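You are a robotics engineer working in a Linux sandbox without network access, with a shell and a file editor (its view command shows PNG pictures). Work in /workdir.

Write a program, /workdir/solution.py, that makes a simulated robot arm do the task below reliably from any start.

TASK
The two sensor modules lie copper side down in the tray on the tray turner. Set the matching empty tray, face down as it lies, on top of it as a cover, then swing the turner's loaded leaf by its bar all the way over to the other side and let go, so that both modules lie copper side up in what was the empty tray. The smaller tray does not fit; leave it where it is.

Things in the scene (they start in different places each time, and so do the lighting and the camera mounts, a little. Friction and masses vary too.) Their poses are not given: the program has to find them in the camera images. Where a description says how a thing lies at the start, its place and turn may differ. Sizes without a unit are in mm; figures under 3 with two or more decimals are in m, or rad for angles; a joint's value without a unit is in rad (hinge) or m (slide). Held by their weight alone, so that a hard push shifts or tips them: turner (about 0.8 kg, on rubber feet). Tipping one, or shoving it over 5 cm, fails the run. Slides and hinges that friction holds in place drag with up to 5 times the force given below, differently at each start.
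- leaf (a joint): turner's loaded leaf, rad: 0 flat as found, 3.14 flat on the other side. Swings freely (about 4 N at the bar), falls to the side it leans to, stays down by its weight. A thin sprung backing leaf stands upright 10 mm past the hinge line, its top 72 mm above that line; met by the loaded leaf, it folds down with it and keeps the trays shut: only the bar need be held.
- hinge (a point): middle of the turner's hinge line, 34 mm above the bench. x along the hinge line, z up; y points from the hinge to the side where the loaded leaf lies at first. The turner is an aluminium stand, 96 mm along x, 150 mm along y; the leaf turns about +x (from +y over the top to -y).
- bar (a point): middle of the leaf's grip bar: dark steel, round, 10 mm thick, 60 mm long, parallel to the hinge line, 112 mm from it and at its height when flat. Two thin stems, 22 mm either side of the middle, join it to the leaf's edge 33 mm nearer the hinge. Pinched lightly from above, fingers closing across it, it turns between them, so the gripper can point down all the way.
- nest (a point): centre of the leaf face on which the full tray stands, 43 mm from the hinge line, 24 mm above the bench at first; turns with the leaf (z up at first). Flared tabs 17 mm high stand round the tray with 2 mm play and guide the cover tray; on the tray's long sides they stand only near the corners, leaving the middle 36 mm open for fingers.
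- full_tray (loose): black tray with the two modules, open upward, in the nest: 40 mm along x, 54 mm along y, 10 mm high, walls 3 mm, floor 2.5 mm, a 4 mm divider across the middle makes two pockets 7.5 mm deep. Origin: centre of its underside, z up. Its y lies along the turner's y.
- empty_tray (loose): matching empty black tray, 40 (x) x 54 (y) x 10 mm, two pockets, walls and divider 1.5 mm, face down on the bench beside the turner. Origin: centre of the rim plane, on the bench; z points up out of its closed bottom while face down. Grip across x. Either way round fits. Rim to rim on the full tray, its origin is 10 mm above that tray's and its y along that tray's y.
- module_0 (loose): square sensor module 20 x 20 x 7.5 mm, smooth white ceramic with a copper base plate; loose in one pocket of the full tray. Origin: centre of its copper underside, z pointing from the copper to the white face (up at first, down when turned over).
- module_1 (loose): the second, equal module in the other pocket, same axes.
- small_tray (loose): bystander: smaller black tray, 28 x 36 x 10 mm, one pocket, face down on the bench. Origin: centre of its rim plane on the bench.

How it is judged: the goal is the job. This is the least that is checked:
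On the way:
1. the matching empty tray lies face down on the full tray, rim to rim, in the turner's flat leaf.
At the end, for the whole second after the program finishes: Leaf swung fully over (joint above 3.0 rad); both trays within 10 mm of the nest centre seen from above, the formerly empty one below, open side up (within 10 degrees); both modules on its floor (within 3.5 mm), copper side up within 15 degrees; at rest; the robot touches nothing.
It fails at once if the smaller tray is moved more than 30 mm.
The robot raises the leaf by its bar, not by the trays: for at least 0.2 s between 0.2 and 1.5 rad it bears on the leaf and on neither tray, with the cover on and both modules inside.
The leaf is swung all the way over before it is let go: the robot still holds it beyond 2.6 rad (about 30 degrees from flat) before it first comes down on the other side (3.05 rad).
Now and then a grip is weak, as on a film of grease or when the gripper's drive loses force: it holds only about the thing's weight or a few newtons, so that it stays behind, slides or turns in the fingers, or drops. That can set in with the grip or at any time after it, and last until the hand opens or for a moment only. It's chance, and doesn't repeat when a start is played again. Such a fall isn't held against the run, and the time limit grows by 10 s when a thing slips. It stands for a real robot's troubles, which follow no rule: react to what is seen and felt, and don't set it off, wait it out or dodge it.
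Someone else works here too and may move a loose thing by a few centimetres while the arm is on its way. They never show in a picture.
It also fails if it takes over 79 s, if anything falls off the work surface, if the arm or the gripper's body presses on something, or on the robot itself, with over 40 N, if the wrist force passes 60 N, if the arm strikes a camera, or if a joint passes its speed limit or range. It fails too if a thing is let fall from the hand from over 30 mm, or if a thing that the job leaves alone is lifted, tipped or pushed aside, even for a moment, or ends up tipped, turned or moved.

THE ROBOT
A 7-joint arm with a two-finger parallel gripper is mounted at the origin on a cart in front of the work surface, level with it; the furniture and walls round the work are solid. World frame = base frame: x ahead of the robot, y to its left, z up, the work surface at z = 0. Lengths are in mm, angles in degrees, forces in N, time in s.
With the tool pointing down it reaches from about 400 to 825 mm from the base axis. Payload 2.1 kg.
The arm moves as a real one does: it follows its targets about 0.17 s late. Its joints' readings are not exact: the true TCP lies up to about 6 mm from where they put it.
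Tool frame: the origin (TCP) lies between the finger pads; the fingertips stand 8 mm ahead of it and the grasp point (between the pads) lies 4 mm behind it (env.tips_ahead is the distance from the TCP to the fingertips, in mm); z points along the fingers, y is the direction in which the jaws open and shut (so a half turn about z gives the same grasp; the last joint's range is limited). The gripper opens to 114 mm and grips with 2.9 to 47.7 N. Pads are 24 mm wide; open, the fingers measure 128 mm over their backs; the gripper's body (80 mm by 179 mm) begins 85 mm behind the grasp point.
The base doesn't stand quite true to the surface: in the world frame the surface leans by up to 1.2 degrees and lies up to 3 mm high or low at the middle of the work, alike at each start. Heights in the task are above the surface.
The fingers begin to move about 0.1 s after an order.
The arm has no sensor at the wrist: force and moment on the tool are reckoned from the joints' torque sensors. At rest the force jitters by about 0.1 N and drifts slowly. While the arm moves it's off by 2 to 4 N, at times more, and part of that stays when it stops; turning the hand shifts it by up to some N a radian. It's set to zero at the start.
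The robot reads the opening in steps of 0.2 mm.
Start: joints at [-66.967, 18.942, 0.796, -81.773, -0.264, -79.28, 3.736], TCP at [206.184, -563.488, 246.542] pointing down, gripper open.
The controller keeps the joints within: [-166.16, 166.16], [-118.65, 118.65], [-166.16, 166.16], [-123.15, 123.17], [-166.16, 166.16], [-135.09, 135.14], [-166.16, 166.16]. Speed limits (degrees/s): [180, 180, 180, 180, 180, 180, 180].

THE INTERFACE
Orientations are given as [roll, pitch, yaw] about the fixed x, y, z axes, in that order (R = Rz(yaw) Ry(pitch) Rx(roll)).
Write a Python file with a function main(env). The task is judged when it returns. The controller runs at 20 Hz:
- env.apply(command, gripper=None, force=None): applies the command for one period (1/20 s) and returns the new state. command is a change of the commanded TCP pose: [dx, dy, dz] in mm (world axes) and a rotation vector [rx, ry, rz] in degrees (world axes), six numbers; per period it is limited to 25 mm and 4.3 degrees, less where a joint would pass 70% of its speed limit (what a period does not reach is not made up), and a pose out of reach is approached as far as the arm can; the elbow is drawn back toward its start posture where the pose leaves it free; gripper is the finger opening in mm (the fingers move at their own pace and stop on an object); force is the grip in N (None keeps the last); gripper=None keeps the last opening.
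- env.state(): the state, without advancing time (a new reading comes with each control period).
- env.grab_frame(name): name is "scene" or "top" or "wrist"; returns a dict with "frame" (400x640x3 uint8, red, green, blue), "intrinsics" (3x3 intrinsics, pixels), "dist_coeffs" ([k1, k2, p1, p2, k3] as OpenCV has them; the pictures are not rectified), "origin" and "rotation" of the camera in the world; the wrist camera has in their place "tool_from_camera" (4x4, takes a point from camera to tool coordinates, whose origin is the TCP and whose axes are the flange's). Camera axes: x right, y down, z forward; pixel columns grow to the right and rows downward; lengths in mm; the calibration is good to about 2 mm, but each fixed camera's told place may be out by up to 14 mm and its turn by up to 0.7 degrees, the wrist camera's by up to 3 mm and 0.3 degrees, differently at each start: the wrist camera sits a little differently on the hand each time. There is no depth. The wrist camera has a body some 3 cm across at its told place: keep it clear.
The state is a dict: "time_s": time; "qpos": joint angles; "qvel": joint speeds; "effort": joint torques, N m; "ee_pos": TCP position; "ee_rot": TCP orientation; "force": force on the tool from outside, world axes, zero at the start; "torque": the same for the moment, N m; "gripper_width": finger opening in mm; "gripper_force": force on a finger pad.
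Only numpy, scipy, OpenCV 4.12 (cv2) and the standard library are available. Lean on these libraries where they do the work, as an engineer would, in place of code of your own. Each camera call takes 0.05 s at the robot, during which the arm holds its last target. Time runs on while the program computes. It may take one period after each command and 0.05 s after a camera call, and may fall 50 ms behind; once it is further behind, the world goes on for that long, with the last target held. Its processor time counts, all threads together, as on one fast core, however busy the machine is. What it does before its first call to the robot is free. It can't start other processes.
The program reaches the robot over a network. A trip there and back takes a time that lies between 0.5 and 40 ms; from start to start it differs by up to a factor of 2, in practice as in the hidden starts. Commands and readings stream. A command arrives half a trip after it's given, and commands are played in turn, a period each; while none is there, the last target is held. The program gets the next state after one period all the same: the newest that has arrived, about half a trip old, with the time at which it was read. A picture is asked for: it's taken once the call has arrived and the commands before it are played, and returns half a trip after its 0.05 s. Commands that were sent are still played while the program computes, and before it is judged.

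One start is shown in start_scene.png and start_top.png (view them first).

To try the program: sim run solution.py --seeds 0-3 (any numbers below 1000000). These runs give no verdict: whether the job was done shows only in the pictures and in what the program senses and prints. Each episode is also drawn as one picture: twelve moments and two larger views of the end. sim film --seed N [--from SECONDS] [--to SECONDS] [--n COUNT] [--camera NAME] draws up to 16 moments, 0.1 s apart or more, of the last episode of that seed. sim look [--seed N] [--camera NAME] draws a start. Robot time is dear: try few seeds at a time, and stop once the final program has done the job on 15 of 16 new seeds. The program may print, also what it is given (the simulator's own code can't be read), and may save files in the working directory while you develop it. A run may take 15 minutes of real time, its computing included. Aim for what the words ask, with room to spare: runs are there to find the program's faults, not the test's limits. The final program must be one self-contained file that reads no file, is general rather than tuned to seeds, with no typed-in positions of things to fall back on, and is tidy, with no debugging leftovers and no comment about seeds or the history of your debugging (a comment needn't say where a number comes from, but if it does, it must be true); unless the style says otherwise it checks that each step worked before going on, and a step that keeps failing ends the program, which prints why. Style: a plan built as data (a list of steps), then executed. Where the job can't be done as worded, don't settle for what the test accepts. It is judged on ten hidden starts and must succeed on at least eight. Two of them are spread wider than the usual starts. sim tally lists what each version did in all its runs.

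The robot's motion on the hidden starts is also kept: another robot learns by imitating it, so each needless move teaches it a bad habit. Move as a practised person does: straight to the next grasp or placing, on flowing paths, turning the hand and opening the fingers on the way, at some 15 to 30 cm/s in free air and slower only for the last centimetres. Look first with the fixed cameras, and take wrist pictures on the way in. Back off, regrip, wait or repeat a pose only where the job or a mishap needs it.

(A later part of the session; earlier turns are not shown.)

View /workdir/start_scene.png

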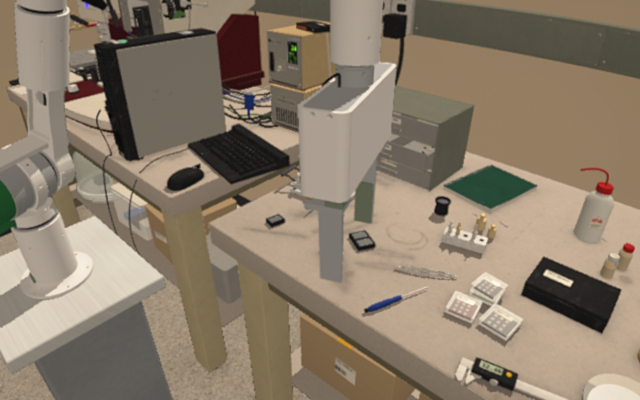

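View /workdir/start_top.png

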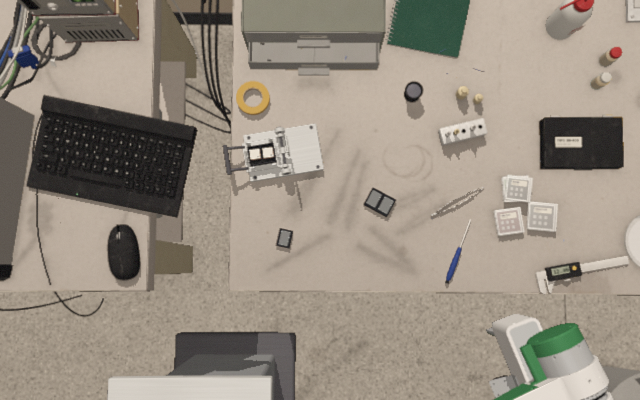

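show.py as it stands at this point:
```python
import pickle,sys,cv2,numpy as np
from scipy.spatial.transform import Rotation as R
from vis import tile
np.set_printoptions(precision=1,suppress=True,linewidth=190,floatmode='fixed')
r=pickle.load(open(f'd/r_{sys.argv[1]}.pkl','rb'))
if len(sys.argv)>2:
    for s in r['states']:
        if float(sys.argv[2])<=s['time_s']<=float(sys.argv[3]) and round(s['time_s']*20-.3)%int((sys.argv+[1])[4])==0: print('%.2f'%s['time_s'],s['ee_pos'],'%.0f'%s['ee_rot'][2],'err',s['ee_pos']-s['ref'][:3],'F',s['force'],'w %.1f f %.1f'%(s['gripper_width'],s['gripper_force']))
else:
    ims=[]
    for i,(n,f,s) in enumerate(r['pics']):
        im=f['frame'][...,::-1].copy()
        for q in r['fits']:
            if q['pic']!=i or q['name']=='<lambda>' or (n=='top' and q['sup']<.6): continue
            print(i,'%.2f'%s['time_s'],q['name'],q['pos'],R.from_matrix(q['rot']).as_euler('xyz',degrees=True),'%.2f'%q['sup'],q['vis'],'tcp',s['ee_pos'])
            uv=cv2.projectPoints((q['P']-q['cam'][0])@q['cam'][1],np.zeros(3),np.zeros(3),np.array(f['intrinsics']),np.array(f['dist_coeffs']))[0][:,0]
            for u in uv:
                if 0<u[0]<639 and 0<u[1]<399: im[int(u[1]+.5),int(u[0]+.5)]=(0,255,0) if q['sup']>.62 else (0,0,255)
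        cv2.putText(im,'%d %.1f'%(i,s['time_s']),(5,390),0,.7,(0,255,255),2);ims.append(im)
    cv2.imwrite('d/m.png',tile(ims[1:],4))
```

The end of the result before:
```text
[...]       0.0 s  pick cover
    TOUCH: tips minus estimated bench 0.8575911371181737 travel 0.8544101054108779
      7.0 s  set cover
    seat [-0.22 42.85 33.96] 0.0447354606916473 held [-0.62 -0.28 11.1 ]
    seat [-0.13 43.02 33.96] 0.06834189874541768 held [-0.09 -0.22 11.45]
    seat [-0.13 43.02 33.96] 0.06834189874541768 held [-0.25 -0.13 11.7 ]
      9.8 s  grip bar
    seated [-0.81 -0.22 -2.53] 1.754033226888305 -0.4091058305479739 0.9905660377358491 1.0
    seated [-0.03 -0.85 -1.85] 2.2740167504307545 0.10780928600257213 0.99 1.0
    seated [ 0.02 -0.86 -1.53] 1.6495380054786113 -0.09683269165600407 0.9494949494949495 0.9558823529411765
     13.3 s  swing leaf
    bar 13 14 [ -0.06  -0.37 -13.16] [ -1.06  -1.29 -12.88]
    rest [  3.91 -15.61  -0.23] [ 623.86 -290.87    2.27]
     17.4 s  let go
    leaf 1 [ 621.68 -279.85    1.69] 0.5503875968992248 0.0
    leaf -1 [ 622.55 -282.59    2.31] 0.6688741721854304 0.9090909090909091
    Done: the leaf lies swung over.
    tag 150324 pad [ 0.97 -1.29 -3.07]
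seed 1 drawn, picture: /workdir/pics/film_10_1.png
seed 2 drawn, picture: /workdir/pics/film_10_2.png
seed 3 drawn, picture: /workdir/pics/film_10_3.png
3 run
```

```bash
cd /workdir; python3 show.py 150324 12.4 18.5 2; python3 show.py 149558 14.3 18.5 2;  python3 show.py 147640 4.9 7.2 1; python3 show.py 149558 | tail -42
```

View /workdir/d/m.png

```text
12.43 [ 592.6 -163.6   55.2] 14 err [-0.5  2.8 -0.3] F [-2.8 -0.4 -1.1] w 27.9 f 0.0
12.53 [ 592.3 -164.4   49.1] 14 err [-0.7  1.9  0.1] F [-2.7  0.6 -0.6] w 27.9 f 0.0
12.63 [ 592.1 -164.8   42.2] 14 err [-1.0  1.6 -0.4] F [-2.2 -0.5 -1.5] w 27.9 f 0.0
12.73 [ 592.1 -165.1   35.8] 14 err [-0.9  1.3 -0.5] F [-3.0 -1.1 -0.8] w 27.9 f 0.0
12.83 [ 592.3 -165.1   30.9] 14 err [-0.7  1.3 -0.5] F [-3.4 -0.3 -0.1] w 27.9 f 0.0
12.93 [ 592.8 -164.4   27.9] 14 err [-0.2  2.1 -0.7] F [-2.5 -0.3 -1.4] w 27.9 f 0.0
13.03 [ 592.4 -164.0   26.1] 14 err [-0.6  2.5 -1.5] F [-2.4 -0.2 -1.6] w 27.9 f 0.0
13.13 [ 591.2 -165.1   25.1] 14 err [-1.8  1.4 -2.5] F [-2.5 -0.5 -1.1] w 22.4 f 0.0
13.23 [ 591.5 -167.0   25.3] 14 err [-1.5 -0.6 -2.3] F [-2.2 -1.8 -2.8] w 10.2 f 0.8
13.33 [ 591.5 -167.2   25.4] 14 err [-1.5 -0.7 -2.3] F [-3.0 -0.4 -4.3] w 9.6 f 9.0
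13.43 [ 591.5 -167.2   25.4] 14 err [-1.5 -0.7 -2.2] F [-2.4 -0.6 -5.3] w 9.6 f 9.0
13.53 [ 591.5 -167.2   25.5] 14 err [-1.5 -0.7 -2.1] F [-3.0 -0.3 -5.5] w 9.6 f 9.0
13.63 [ 591.5 -167.2   25.8] 14 err [-1.4 -0.7 -1.9] F [-3.1  0.1 -5.8] w 9.6 f 9.0
13.73 [ 591.6 -167.2   26.3] 14 err [-1.3 -0.6 -1.7] F [-3.8 -0.3 -5.7] w 9.6 f 9.0
13.83 [ 591.6 -167.2   26.8] 14 err [-1.1 -0.5 -1.9] F [-3.5  0.0 -5.4] w 9.6 f 9.0
13.93 [ 591.5 -167.2   27.6] 14 err [-0.9 -0.4 -2.8] F [-3.6  0.4 -5.7] w 9.6 f 9.0
14.03 [ 591.5 -167.3   29.5] 14 err [-0.7 -0.1 -3.5] F [-3.5  0.5 -6.5] w 9.6 f 9.0
14.13 [ 591.6 -167.5   33.8] 14 err [-0.5  0.1 -3.0] F [-3.8  0.9 -6.6] w 9.6 f 9.0
14.23 [ 591.8 -168.1   39.5] 14 err [-0.4  0.4 -2.5] F [-3.2  1.2 -6.7] w 9.6 f 9.0
14.33 [ 592.1 -169.2   46.4] 14 err [-0.3  0.7 -2.1] F [-3.2  2.0 -5.8] w 9.6 f 9.0
14.43 [ 593.1 -171.4   54.6] 14 err [ 0.2  0.7 -1.8] F [-3.2  1.5 -5.5] w 9.6 f 9.0
14.53 [ 594.2 -174.3   63.7] 14 err [ 0.4  1.1 -1.7] F [-4.7  2.7 -5.3] w 9.6 f 9.0
14.63 [ 595.7 -178.5   73.4] 14 err [ 0.8  1.4 -1.7] F [-5.4  2.5 -6.4] w 9.6 f 9.0
14.73 [ 597.6 -184.7   83.5] 14 err [ 1.0  1.4 -1.7] F [-4.2  3.1 -4.3] w 9.6 f 9.0
14.83 [ 599.6 -192.9   93.4] 14 err [ 1.1  1.0 -1.7] F [-3.9  2.5 -3.8] w 9.6 f 9.0
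14.93 [ 601.9 -202.8  103.3] 14 err [ 1.0  0.6 -1.2] F [-3.7  3.2 -4.1] w 9.6 f 9.0
15.03 [ 604.8 -213.9  113.8] 14 err [1.1 0.4 0.9] F [-5.0  2.8 -2.7] w 9.6 f 9.0
15.13 [ 608.1 -225.6  121.0] 14 err [1.3 0.9 1.2] F [-4.5  4.6  0.0] w 9.6 f 9.0
15.23 [ 611.6 -238.0  126.2] 14 err [1.5 1.5 1.1] F [-4.8  4.9  2.5] w 9.6 f 9.0
15.33 [ 615.4 -250.9  130.9] 14 err [1.9 2.2 2.1] F [-5.4  6.2  5.6] w 9.6 f 9.0
15.43 [ 619.5 -266.0  135.6] 14 err [2.5 1.0 4.5] F [-6.8  4.5 11.0] w 9.6 f 9.0
15.53 [ 624.1 -284.4  138.5] 14 err [ 3.6 -3.3  6.6] F [-5.0  1.6 10.3] w 9.6 f 9.0
15.63 [ 628.2 -301.0  138.3] 14 err [ 4.2 -5.8  7.4] F [-1.7  2.0 10.6] w 9.6 f 9.0
15.73 [ 632.2 -316.3  135.8] 14 err [ 4.7 -7.5  7.7] F [-1.8 -0.1  8.0] w 9.6 f 9.0
15.83 [ 635.9 -331.6  131.0] 14 err [ 5.2 -9.6  7.6] F [-0.9 -0.9  5.5] w 9.6 f 9.0
15.93 [ 639.1 -344.4  124.9] 14 err [  5.3 -10.0   7.9] F [ 0.5 -1.1  5.8] w 9.6 f 9.0
16.03 [ 642.0 -356.1  117.3] 14 err [  5.4 -10.4   8.4] F [ 0.8 -1.7  2.7] w 9.6 f 9.0
16.13 [ 644.4 -366.9  108.5] 14 err [  5.3 -11.3   8.8] F [ 2.0 -3.9  4.4] w 9.6 f 9.0
16.23 [ 644.7 -376.3   98.1] 13 err [  3.7 -12.4   8.3] F [ 2.2 -3.0  4.1] w 9.8 f 9.0
16.33 [ 644.5 -384.1   86.8] 13 err [  1.9 -13.6   7.2] F [ 2.4 -2.5  1.3] w 9.8 f 9.0
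16.43 [ 643.4 -390.0   75.6] 13 err [ -0.5 -14.5   6.0] F [ 0.4 -4.1  1.5] w 9.8 f 9.0
16.61 [ 641.0 -395.0   57.4] 13 err [ -4.2 -14.0   3.8] F [-1.5 -4.0 -0.2] w 10.0 f 8.7
16.71 [ 642.6 -393.2   49.3] 13 err [ -2.9 -10.6   3.2] F [-1.1 -5.6 -0.2] w 9.8 f 8.5
16.81 [ 644.2 -390.0   41.1] 14 err [-1.7 -5.9  1.4] F [-2.6 -4.6 -1.7] w 9.6 f 8.6
16.91 [ 645.0 -389.4   34.7] 14 err [-1.4 -3.1  0.1] F [-2.6 -3.1  0.4] w 9.6 f 8.7
17.01 [ 645.1 -389.9   29.2] 14 err [-2.0 -0.4 -1.6] F [-1.5 -3.0 -0.7] w 9.4 f 8.7
17.11 [ 645.2 -390.1   25.7] 14 err [-2.8  2.7 -2.5] F [-1.6 -1.8 -0.2] w 9.4 f 8.6
17.21 [ 646.1 -390.0   23.6] 14 err [-2.7  5.9 -2.9] F [-4.0  0.1 -0.9] w 9.4 f 8.6
17.31 [ 649.5 -389.8   22.6] 15 err [ 0.1  8.8 -3.0] F [-4.3  2.3 -1.2] w 9.4 f 8.9
17.41 [ 652.2 -390.0   22.7] 15 err [ 2.5  9.9 -2.6] F [-5.5  3.2 -1.7] w 9.4 f 9.4
17.51 [ 652.9 -391.5   23.0] 14 err [ 3.1  8.6 -2.3] F [-4.2  2.8 -3.6] w 10.4 f 1.5
17.61 [ 653.9 -396.7   24.7] 14 err [ 4.1  3.4 -0.6] F [-2.2  0.2 -1.3] w 20.8 f 0.1
17.71 [ 652.4 -400.4   25.3] 14 err [ 2.7 -0.3  0.1] F [-1.8  1.3 -1.0] w 27.1 f 0.3
17.81 [ 652.2 -400.7   25.4] 14 err [ 2.4 -0.7  0.1] F [-0.9  1.3 -1.4] w 27.9 f 0.6
17.91 [ 652.2 -400.8   25.5] 14 err [ 2.4 -0.8 -1.6] F [-0.5  1.6 -2.8] w 27.9 f 0.8
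18.01 [ 650.2 -400.4   30.2] 14 err [ 0.4 -0.3 -3.8] F [-0.7  0.3 -4.2] w 27.9 f 0.8
18.11 [ 648.4 -400.9   40.8] 14 err [-1.4 -0.9 -4.0] F [-1.4 -1.5 -2.4] w 27.9 f 0.3
18.21 [ 645.5 -401.8   53.3] 14 err [-4.3 -1.8 -2.9] F [-1.8 -1.4 -1.6] w 27.9 f 0.0
18.31 [ 646.1 -402.6   65.1] 14 err [-3.7 -2.6 -2.4] F [-1.7 -0.5 -2.2] w 33.5 f 0.0
18.41 [ 646.5 -403.1   73.8] 14 err [-3.3 -3.0 -2.5] F [-2.1 -1.9 -2.5] w 45.9 f 0.0
14.33 [577.7 -54.8  25.4] -5 err [-1.9  0.1 -2.3] F [-0.2  2.9 -0.4] w 9.6 f 9.0
14.43 [577.7 -54.8  25.5] -5 err [-1.9  0.0 -2.3] F [-0.9  2.7 -1.4] w 9.6 f 9.0
14.53 [577.8 -54.8  25.5] -5 err [-1.8  0.1 -2.2] F [-1.3  2.7 -2.2] w 9.6 f 9.0
14.63 [578.2 -54.8  25.6] -5 err [-1.4  0.0 -2.1] F [-0.7  2.9 -2.9] w 9.6 f 9.0
14.73 [578.6 -54.8  26.1] -5 err [-0.9  0.0 -1.8] F [-0.9  2.7 -3.7] w 9.6 f 9.0
14.83 [578.9 -54.8  26.7] -5 err [-0.4  0.0 -1.8] F [-1.7  2.3 -4.2] w 9.6 f 9.0
14.93 [578.9 -54.9  27.3] -5 err [-0.2  0.0 -2.3] F [-0.8  2.5 -4.7] w 9.6 f 9.0
15.03 [578.8 -54.9  28.5] -5 err [ 0.1  0.1 -3.1] F [-0.7  2.5 -4.9] w 9.6 f 9.0
15.13 [578.8 -55.1  32.1] -5 err [ 0.4  0.1 -2.7] F [-1.1  2.2 -5.2] w 9.6 f 9.0
15.23 [578.8 -55.5  37.2] -5 err [ 0.7  0.2 -2.1] F [ 0.7  1.7 -4.2] w 9.6 f 9.0
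15.33 [578.8 -56.4  43.4] -5 err [ 1.0  0.3 -1.7] F [ 0.0  3.1 -4.9] w 9.6 f 9.0
15.43 [578.7 -57.8  50.9] -5 err [ 1.1  0.5 -1.6] F [ 0.5  2.5 -4.8] w 9.6 f 9.0
15.53 [578.5 -60.0  59.4] -5 err [ 1.1  0.9 -1.6] F [-0.8  2.4 -5.0] w 9.6 f 9.0
15.63 [578.3 -63.3  68.7] -5 err [ 1.1  1.5 -1.7] F [-0.2  2.8 -5.2] w 9.6 f 9.0
15.73 [578.0 -67.7  78.6] -5 err [ 1.2  2.4 -1.8] F [-0.1  3.4 -4.1] w 9.6 f 9.0
15.83 [577.6 -73.5  88.9] -5 err [ 1.2  3.6 -1.8] F [ 0.2  6.4 -3.3] w 9.6 f 9.0
15.93 [576.8 -81.5  98.9] -5 err [ 1.1  4.4 -1.6] F [-0.2  6.4 -1.9] w 9.6 f 9.0
16.03 [575.8 -92.9 107.9] -5 err [ 0.9  3.3 -1.6] F [-0.9  6.5 -0.7] w 9.6 f 9.0
16.13 [ 575.0 -105.6  115.9] -5 err [ 1.0  2.5 -1.6] F [-0.2  6.3 -1.3] w 9.6 f 9.0
16.23 [ 574.3 -118.4  122.6] -4 err [ 1.2  2.5 -1.2] F [1.1 6.0 1.2] w 9.6 f 9.0
16.33 [ 573.8 -131.3  128.2] -5 err [ 1.8  3.2 -0.4] F [-0.7  9.4  4.5] w 9.6 f 9.0
16.43 [ 573.2 -144.8  133.5] -5 err [2.4 3.9 1.9] F [-1.5 10.3  8.0] w 9.6 f 9.0
16.53 [ 572.0 -161.8  137.5] -5 err [2.3 1.3 4.4] F [-2.1  6.7  9.5] w 9.6 f 9.0
16.63 [ 570.6 -180.0  138.8] -5 err [ 2.1 -2.4  5.8] F [-1.7  4.0  9.7] w 9.6 f 9.0
16.73 [ 569.3 -196.4  137.5] -5 err [ 2.0 -4.5  6.4] F [-0.3  2.8  8.3] w 9.6 f 9.0
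16.83 [ 568.2 -211.9  134.0] -5 err [ 2.0 -6.1  6.6] F [-0.3  2.1  7.4] w 9.6 f 9.0
16.93 [ 567.2 -227.2  128.2] -5 err [ 2.1 -8.1  6.4] F [-0.7  1.4  5.7] w 9.6 f 9.0
17.03 [ 565.9 -241.0  120.6] -5 err [ 1.9 -9.6  5.9] F [2.3 0.3 2.7] w 9.6 f 9.0
17.13 [ 565.0 -252.7  111.8] -5 err [  1.9 -10.3   5.7] F [ 3.0 -1.5  4.2] w 9.6 f 9.0
17.23 [ 562.7 -262.6  101.8] -5 err [  0.4 -10.7   5.2] F [ 2.7 -1.1  3.2] w 9.6 f 9.0
17.33 [ 561.9 -270.8   91.8] -5 err [  0.3 -11.1   5.2] F [ 1.0 -3.0  5.4] w 9.6 f 9.0
17.43 [ 560.0 -276.3   80.9] -6 err [ -1.0 -10.5   4.3] F [ 0.4 -3.3  1.7] w 9.6 f 9.0
17.62 [ 557.8 -281.9   61.2] -6 err [-2.5 -8.9  1.9] F [ 1.3 -3.3  0.9] w 9.4 f 8.8
17.72 [ 557.6 -282.1   53.5] -5 err [-2.5 -6.8  2.2] F [-0.5 -2.8  1.0] w 9.2 f 8.7
17.82 [ 558.2 -280.6   45.4] -5 err [-1.7 -4.0  1.0] F [-0.6 -2.1  0.7] w 9.2 f 8.7
17.92 [ 558.9 -279.7   38.9] -5 err [-0.8 -1.3  0.2] F [-0.2 -2.0 -0.1] w 9.0 f 8.7
18.02 [ 559.0 -280.3   33.9] -5 err [-0.6  0.5 -0.3] F [-0.3 -1.4  0.4] w 9.0 f 8.8
18.12 [ 558.9 -280.7   30.0] -5 err [-0.4  3.0 -0.8] F [-0.8  0.4  0.5] w 9.0 f 8.9
18.22 [ 558.8 -280.9   27.0] -5 err [-0.2  5.5 -1.6] F [-0.3  0.4  1.2] w 9.0 f 9.0
18.32 [ 558.8 -280.9   24.7] -5 err [ 0.0  8.0 -2.4] F [-0.3  2.6  0.5] w 9.0 f 9.0
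18.42 [ 558.9 -281.0   23.6] -5 err [ 0.2  9.5 -2.9] F [-2.3  3.0  0.3] w 9.0 f 9.2
4.92 [ 454.9 -268.1    8.0] -163 err [-0.5  0.3 -0.3] F [-8.4  2.3  3.5] w 53.0 f 1.7
4.97 [ 454.9 -268.1    8.0] -163 err [-0.5  0.3 -0.1] F [-8.8  2.3  3.7] w 53.0 f 1.8
5.02 [ 454.9 -268.1    8.0] -163 err [-0.5  0.3  0.1] F [-8.9  2.6  4.0] w 53.0 f 1.7
5.07 [ 455.0 -268.0    8.0] -163 err [-0.4  0.3  0.2] F [-9.1  2.5  2.9] w 53.0 f 1.2
5.12 [ 455.1 -268.1    8.1] -163 err [-0.3  0.3 -0.1] F [-8.5  2.8  1.4] w 53.0 f 0.2
5.17 [ 455.0 -268.0    8.3] -163 err [-0.4  0.3 -0.6] F [-8.6  2.9  0.9] w 53.0 f 0.0
5.22 [ 455.0 -268.1    8.6] -163 err [-0.4  0.2 -1.3] F [-8.3  3.0  0.9] w 53.0 f 0.0
5.27 [ 455.0 -268.2    9.0] -163 err [-0.4  0.2 -1.8] F [-8.5  3.4  0.7] w 53.0 f 0.0
5.32 [ 455.1 -268.2    9.3] -163 err [-0.3  0.1 -2.2] F [-8.3  3.2  1.0] w 53.0 f 0.0
5.37 [ 455.2 -268.3    9.6] -163 err [-0.2  0.0 -2.2] F [-8.4  3.1  1.0] w 53.0 f 0.0
5.42 [ 455.3 -268.3    9.8] -163 err [-0.1  0.0 -1.9] F [-8.3  2.7  0.7] w 53.0 f 0.0
5.47 [ 455.4 -268.3   10.2] -163 err [-0.0 -0.0 -1.6] F [-8.7  2.6  0.7] w 53.0 f 0.0
5.52 [ 455.5 -268.4   10.7] -163 err [ 0.1 -0.1 -1.0] F [-8.4  2.5  0.6] w 52.0 f 0.0
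5.57 [ 455.7 -268.5   11.3] -163 err [ 0.3 -0.2 -0.5] F [-8.2  2.8  0.4] w 47.5 f 0.0
5.62 [ 455.9 -268.6   11.9] -163 err [ 0.5 -0.3  0.1] F [-9.2  2.5  0.1] w 41.6 f 0.0
5.67 [ 456.0 -268.6   12.3] -163 err [ 0.6 -0.3  0.5] F [-9.3  2.4 -0.3] w 39.8 f 12.0
5.72 [ 456.0 -268.6   12.6] -163 err [ 0.6 -0.3  0.8] F [-9.2  2.4 -0.4] w 39.8 f 12.0
5.77 [ 456.1 -268.6   12.8] -163 err [ 0.7 -0.3  1.0] F [-9.3  2.2 -0.1] w 39.8 f 12.0
5.82 [ 456.1 -268.7   13.0] -163 err [ 0.7 -0.3  1.2] F [-9.0  2.0 -0.4] w 39.8 f 12.0
5.87 [ 456.1 -268.7   13.2] -163 err [ 0.7 -0.3  1.4] F [-8.9  2.0 -0.4] w 40.0 f 5.3
5.92 [ 456.0 -268.6   13.7] -163 err [ 0.6 -0.3  1.9] F [-9.3  2.3 -0.5] w 40.0 f 4.2
5.97 [ 455.9 -268.5   15.0] -163 err [ 0.5 -0.2  2.5] F [-9.7  2.5 -0.8] w 40.0 f 4.1
6.02 [ 455.7 -268.4   17.4] -163 err [ 0.3 -0.1  2.7] F [-8.8  2.4 -1.9] w 39.8 f 4.0
6.07 [ 455.6 -268.3   21.3] -163 err [ 0.2 -0.0  2.5] F [-7.5  2.7 -0.9] w 34.9 f 0.0
6.12 [ 455.9 -268.4   26.4] -163 err [1.1 0.8 2.0] F [-8.7  1.9 -1.5] w 21.4 f 0.0
6.17 [ 456.3 -268.2   32.4] -163 err [0.9 0.1 1.0] F [-9.1  1.2 -0.8] w 8.8 f 0.0
6.22 [ 456.8 -267.7   38.7] -163 err [ 0.9 -0.2  0.4] F [-8.7  2.4 -0.3] w 6.1 f 0.0
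6.27 [ 457.3 -267.1   45.1] -163 err [ 0.8 -0.5 -0.2] F [-9.3  2.4 -1.0] w 10.6 f 0.0
6.32 [ 457.7 -266.6   51.2] -163 err [ 0.7 -0.8 -0.7] F [-8.8  2.8 -0.8] w 16.5 f 0.0
6.37 [ 458.0 -266.1   56.7] -162 err [ 0.6 -1.1 -1.1] F [-8.3  1.4 -1.3] w 23.1 f 0.0
6.42 [ 458.2 -265.6   61.2] -162 err [ 0.4 -1.2 -1.2] F [-8.4  2.4 -0.4] w 29.8 f 0.0
6.47 [ 458.3 -265.2   64.6] -162 err [ 0.3 -1.2 -1.2] F [-7.6  2.0 -1.1] w 36.5 f 0.0
6.52 [ 458.4 -264.7   66.8] -162 err [ 0.2 -1.0 -1.0] F [-7.3  1.5 -0.5] w 43.0 f 0.0
6.57 [ 458.3 -264.2   68.3] -162 err [ 0.1 -0.6 -0.5] F [-6.9  2.6 -1.0] w 46.1 f 0.0
6.62 [ 458.3 -263.8   69.0] -162 err [ 0.0 -0.2  0.1] F [-7.2  2.2 -0.8] w 47.3 f 0.0
6.67 [ 458.3 -263.4   69.5] -162 err [0.0 0.2 0.5] F [-7.3  2.3 -0.0] w 47.7 f 0.0
6.72 [ 458.3 -263.1   69.7] -162 err [0.1 0.5 0.8] F [-7.6  2.1 -0.5] w 47.7 f 0.0
6.77 [ 458.4 -262.9   69.9] -162 err [0.2 0.7 0.9] F [-7.5  1.9 -0.2] w 47.9 f 0.0
6.82 [ 458.4 -262.9   70.0] -162 err [0.1 0.7 1.0] F [-7.4  2.2 -0.5] w 48.8 f 0.0
6.87 [ 458.3 -263.0   70.1] -162 err [0.0 0.6 1.1] F [-7.3  2.4 -0.5] w 53.4 f 0.0
6.92 [ 458.2 -263.1   70.1] -162 err [-0.0  0.4  1.1] F [-7.4  2.4 -0.6] w 59.4 f 0.0
6.97 [ 458.2 -263.2   70.2] -162 err [-0.1  0.4  1.2] F [-6.9  2.4 -0.2] w 64.3 f 0.0
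7.02 [ 458.2 -263.3   70.2] -162 err [-0.1  0.3  1.2] F [-6.7  2.3 -0.1] w 66.1 f 0.0
7.07 [ 458.1 -263.4   70.2] -162 err [-0.2  0.2  1.3] F [-6.9  2.1 -0.4] w 66.7 f 0.0
2 2.58 turner_outline [ 580.0 -187.6    2.1] [0.2 0.1 1.1] 0.23 183 tcp [ 493.4 -331.0  171.5]
2 2.58 cover_outline [ 514.1 -309.0   -0.7] [ 0.0  0.1 34.3] 0.24 142 tcp [ 493.4 -331.0  171.5]
2 2.58 cover_outline [ 523.4 -322.5   -0.1] [-0.1  0.1 34.7] 0.87 142 tcp [ 493.4 -331.0  171.5]
2 2.58 cover_outline [ 538.8 -344.7   -0.0] [-0.0  0.0 34.8] 0.37 142 tcp [ 493.4 -331.0  171.5]
3 3.07 turner_outline [ 585.0 -162.3   -2.9] [-0.0  0.0 -4.5] 0.31 108 tcp [ 521.5 -321.3   90.0]
3 3.07 turner_outline [ 575.4 -161.8   -2.2] [ 0.2 -0.0 -4.6] 0.60 89 tcp [ 521.5 -321.3   90.0]
3 3.07 turner_outline [ 585.0 -162.6   -2.6] [-0.1  0.0 -4.6] 0.32 109 tcp [ 521.5 -321.3   90.0]
3 3.07 cover_outline [ 523.2 -322.7   -1.2] [-0.3  0.0 34.6] 0.94 142 tcp [ 521.5 -321.3   90.0]
4 3.70 turner_outline [ 588.5 -162.3   -0.7] [ 0.0  0.0 -4.3] 0.20 37 tcp [ 523.6 -323.1   45.8]
4 3.70 cover_outline [ 522.8 -321.8   -1.5] [-0.4 -0.0 34.4] 0.91 142 tcp [ 523.6 -323.1   45.8]
5 7.62 cover_outline [ 463.2 -192.1   60.7] [ 0.2 -0.3 16.4] 0.98 110 tcp [ 466.9 -180.2   69.2]
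5 7.62 turner_outline [ 589.8 -151.9  -10.9] [-0.7  0.1 -7.5] 0.12 215 tcp [ 466.9 -180.2   69.2]
5 7.62 turner_outline [ 575.5 -165.1    1.8] [ 0.7  0.1 -4.7] 0.58 199 tcp [ 466.9 -180.2   69.2]
5 7.62 turner_outline [ 574.4 -182.8   -0.5] [-0.1  0.2 -5.0] 0.27 232 tcp [ 466.9 -180.2   69.2]
6 8.31 cover_outline [ 586.1 -117.5   58.7] [ 0.3 -0.9 -3.1] 0.67 110 tcp [ 589.0 -116.0   66.1]
6 8.31 cover_outline [ 586.6 -117.8   59.3] [-0.1 -3.4 -3.8] 0.70 110 tcp [ 589.0 -116.0   66.1]
7 8.99 cover_outline [ 591.9 -114.5   54.3] [ 0.4 -0.0 -4.5] 0.76 111 tcp [ 591.8 -113.7   62.6]
8 9.32 cover_outline [ 591.3 -114.3   54.5] [ 0.5  0.1 -4.2] 0.76 111 tcp [ 591.2 -113.8   62.8]
8 9.32 turner_outline [ 588.2 -158.4   -5.6] [-0.3  0.1 -4.5] 0.23 177 tcp [ 591.2 -113.8   62.8]
8 9.32 turner_outline [ 573.4 -164.4    4.3] [ 0.7  0.5 -4.8] 0.83 191 tcp [ 591.2 -113.8   62.8]
8 9.32 turner_outline [ 573.4 -164.4    4.3] [ 0.7  0.5 -4.7] 0.85 192 tcp [ 591.2 -113.8   62.8]
8 9.32 full_tray_outline [ 577.4 -121.5   38.8] [ 0.7  0.5 -4.7] 0.52 30 tcp [ 591.2 -113.8   62.8]
9 9.66 cover_outline [ 590.4 -116.6   59.1] [ 0.5 -0.2 -4.1] 0.77 111 tcp [ 587.9 -116.5   68.5]
9 9.66 turner_outline [ 572.4 -164.3    4.3] [ 0.8  0.6 -4.8] 0.85 188 tcp [ 587.9 -116.5   68.5]
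9 9.66 full_tray_outline [ 576.4 -121.4   38.8] [ 0.8  0.6 -4.7] 0.50 28 tcp [ 587.9 -116.5   68.5]
10 10.18 cover_outline [ 576.5 -122.0   57.9] [ 0.5 -0.2 -4.9] 0.71 111 tcp [ 576.8 -121.5   65.0]
10 10.18 turner_outline [ 573.0 -164.4    4.0] [ 0.7  0.5 -4.3] 0.83 175 tcp [ 576.8 -121.5   65.0]
10 10.18 full_tray_outline [ 576.6 -121.4   38.5] [ 0.7  0.5 -4.2] 0.30 15 tcp [ 576.8 -121.5   65.0]
11 11.92 bare_turner_outline [ 572.4 -164.3    4.1] [ 0.7  0.5 -3.7] 0.89 166 tcp [ 581.7 -101.0   73.6]
11 11.92 stacked_cover_outline [ 575.1 -122.3   36.3] [ 0.1 -0.6 -3.2] 1.00 104 tcp [ 581.7 -101.0   73.6]
12 12.85 bare_turner_outline [ 570.7 -166.1    4.7] [ 0.5  0.4 -4.4] 0.88 138 tcp [580.1 -55.0  71.4]
12 12.85 stacked_cover_outline [ 573.5 -124.7   37.2] [ 1.8 -1.4 -4.0] 0.98 106 tcp [580.1 -55.0  71.4]
13 13.43 bare_turner_outline [ 570.3 -166.3    4.2] [ 0.3  0.4 -4.6] 0.90 136 tcp [578.6 -54.5  59.1]
13 13.43 stacked_cover_outline [ 573.3 -124.9   36.8] [ 1.9 -1.4 -3.9] 0.98 102 tcp [578.6 -54.5  59.1]
14 17.57 held_bar_outline [ 560.6 -278.8   85.5] [ 0.3  0.4 -4.6] 0.28 14 tcp [ 558.5 -281.3   66.5]
14 17.57 stand_outline [ 572.8 -166.8    4.0] [ 0.2  0.4 -6.2] 0.36 69 tcp [ 558.5 -281.3   66.5]
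14 17.57 stand_outline [ 571.9 -179.7    3.3] [-0.1 -0.1 -6.5] 0.83 66 tcp [ 558.5 -281.3   66.5]
14 17.57 stand_outline [ 573.0 -166.7    4.1] [-0.0  0.0 -6.2] 0.38 69 tcp [ 558.5 -281.3   66.5]
15 19.74 outline [ 572.0 -169.1    1.4] [ 0.8 -0.2 -5.1] 0.60 136 tcp [ 558.2 -291.3   81.4]
15 19.74 outline [ 541.7 -212.1    5.0] [  0.3   0.0 -12.7] 0.13 159 tcp [ 558.2 -291.3   81.4]
15 19.74 outline [ 572.2 -170.1    3.1] [ 0.9 -0.3 -5.2] 0.71 154 tcp [ 558.2 -291.3   81.4]
15 19.74 outline [ 579.8 -171.3    3.2] [ 0.1 -0.0 -5.1] 0.32 158 tcp [ 558.2 -291.3   81.4]
```

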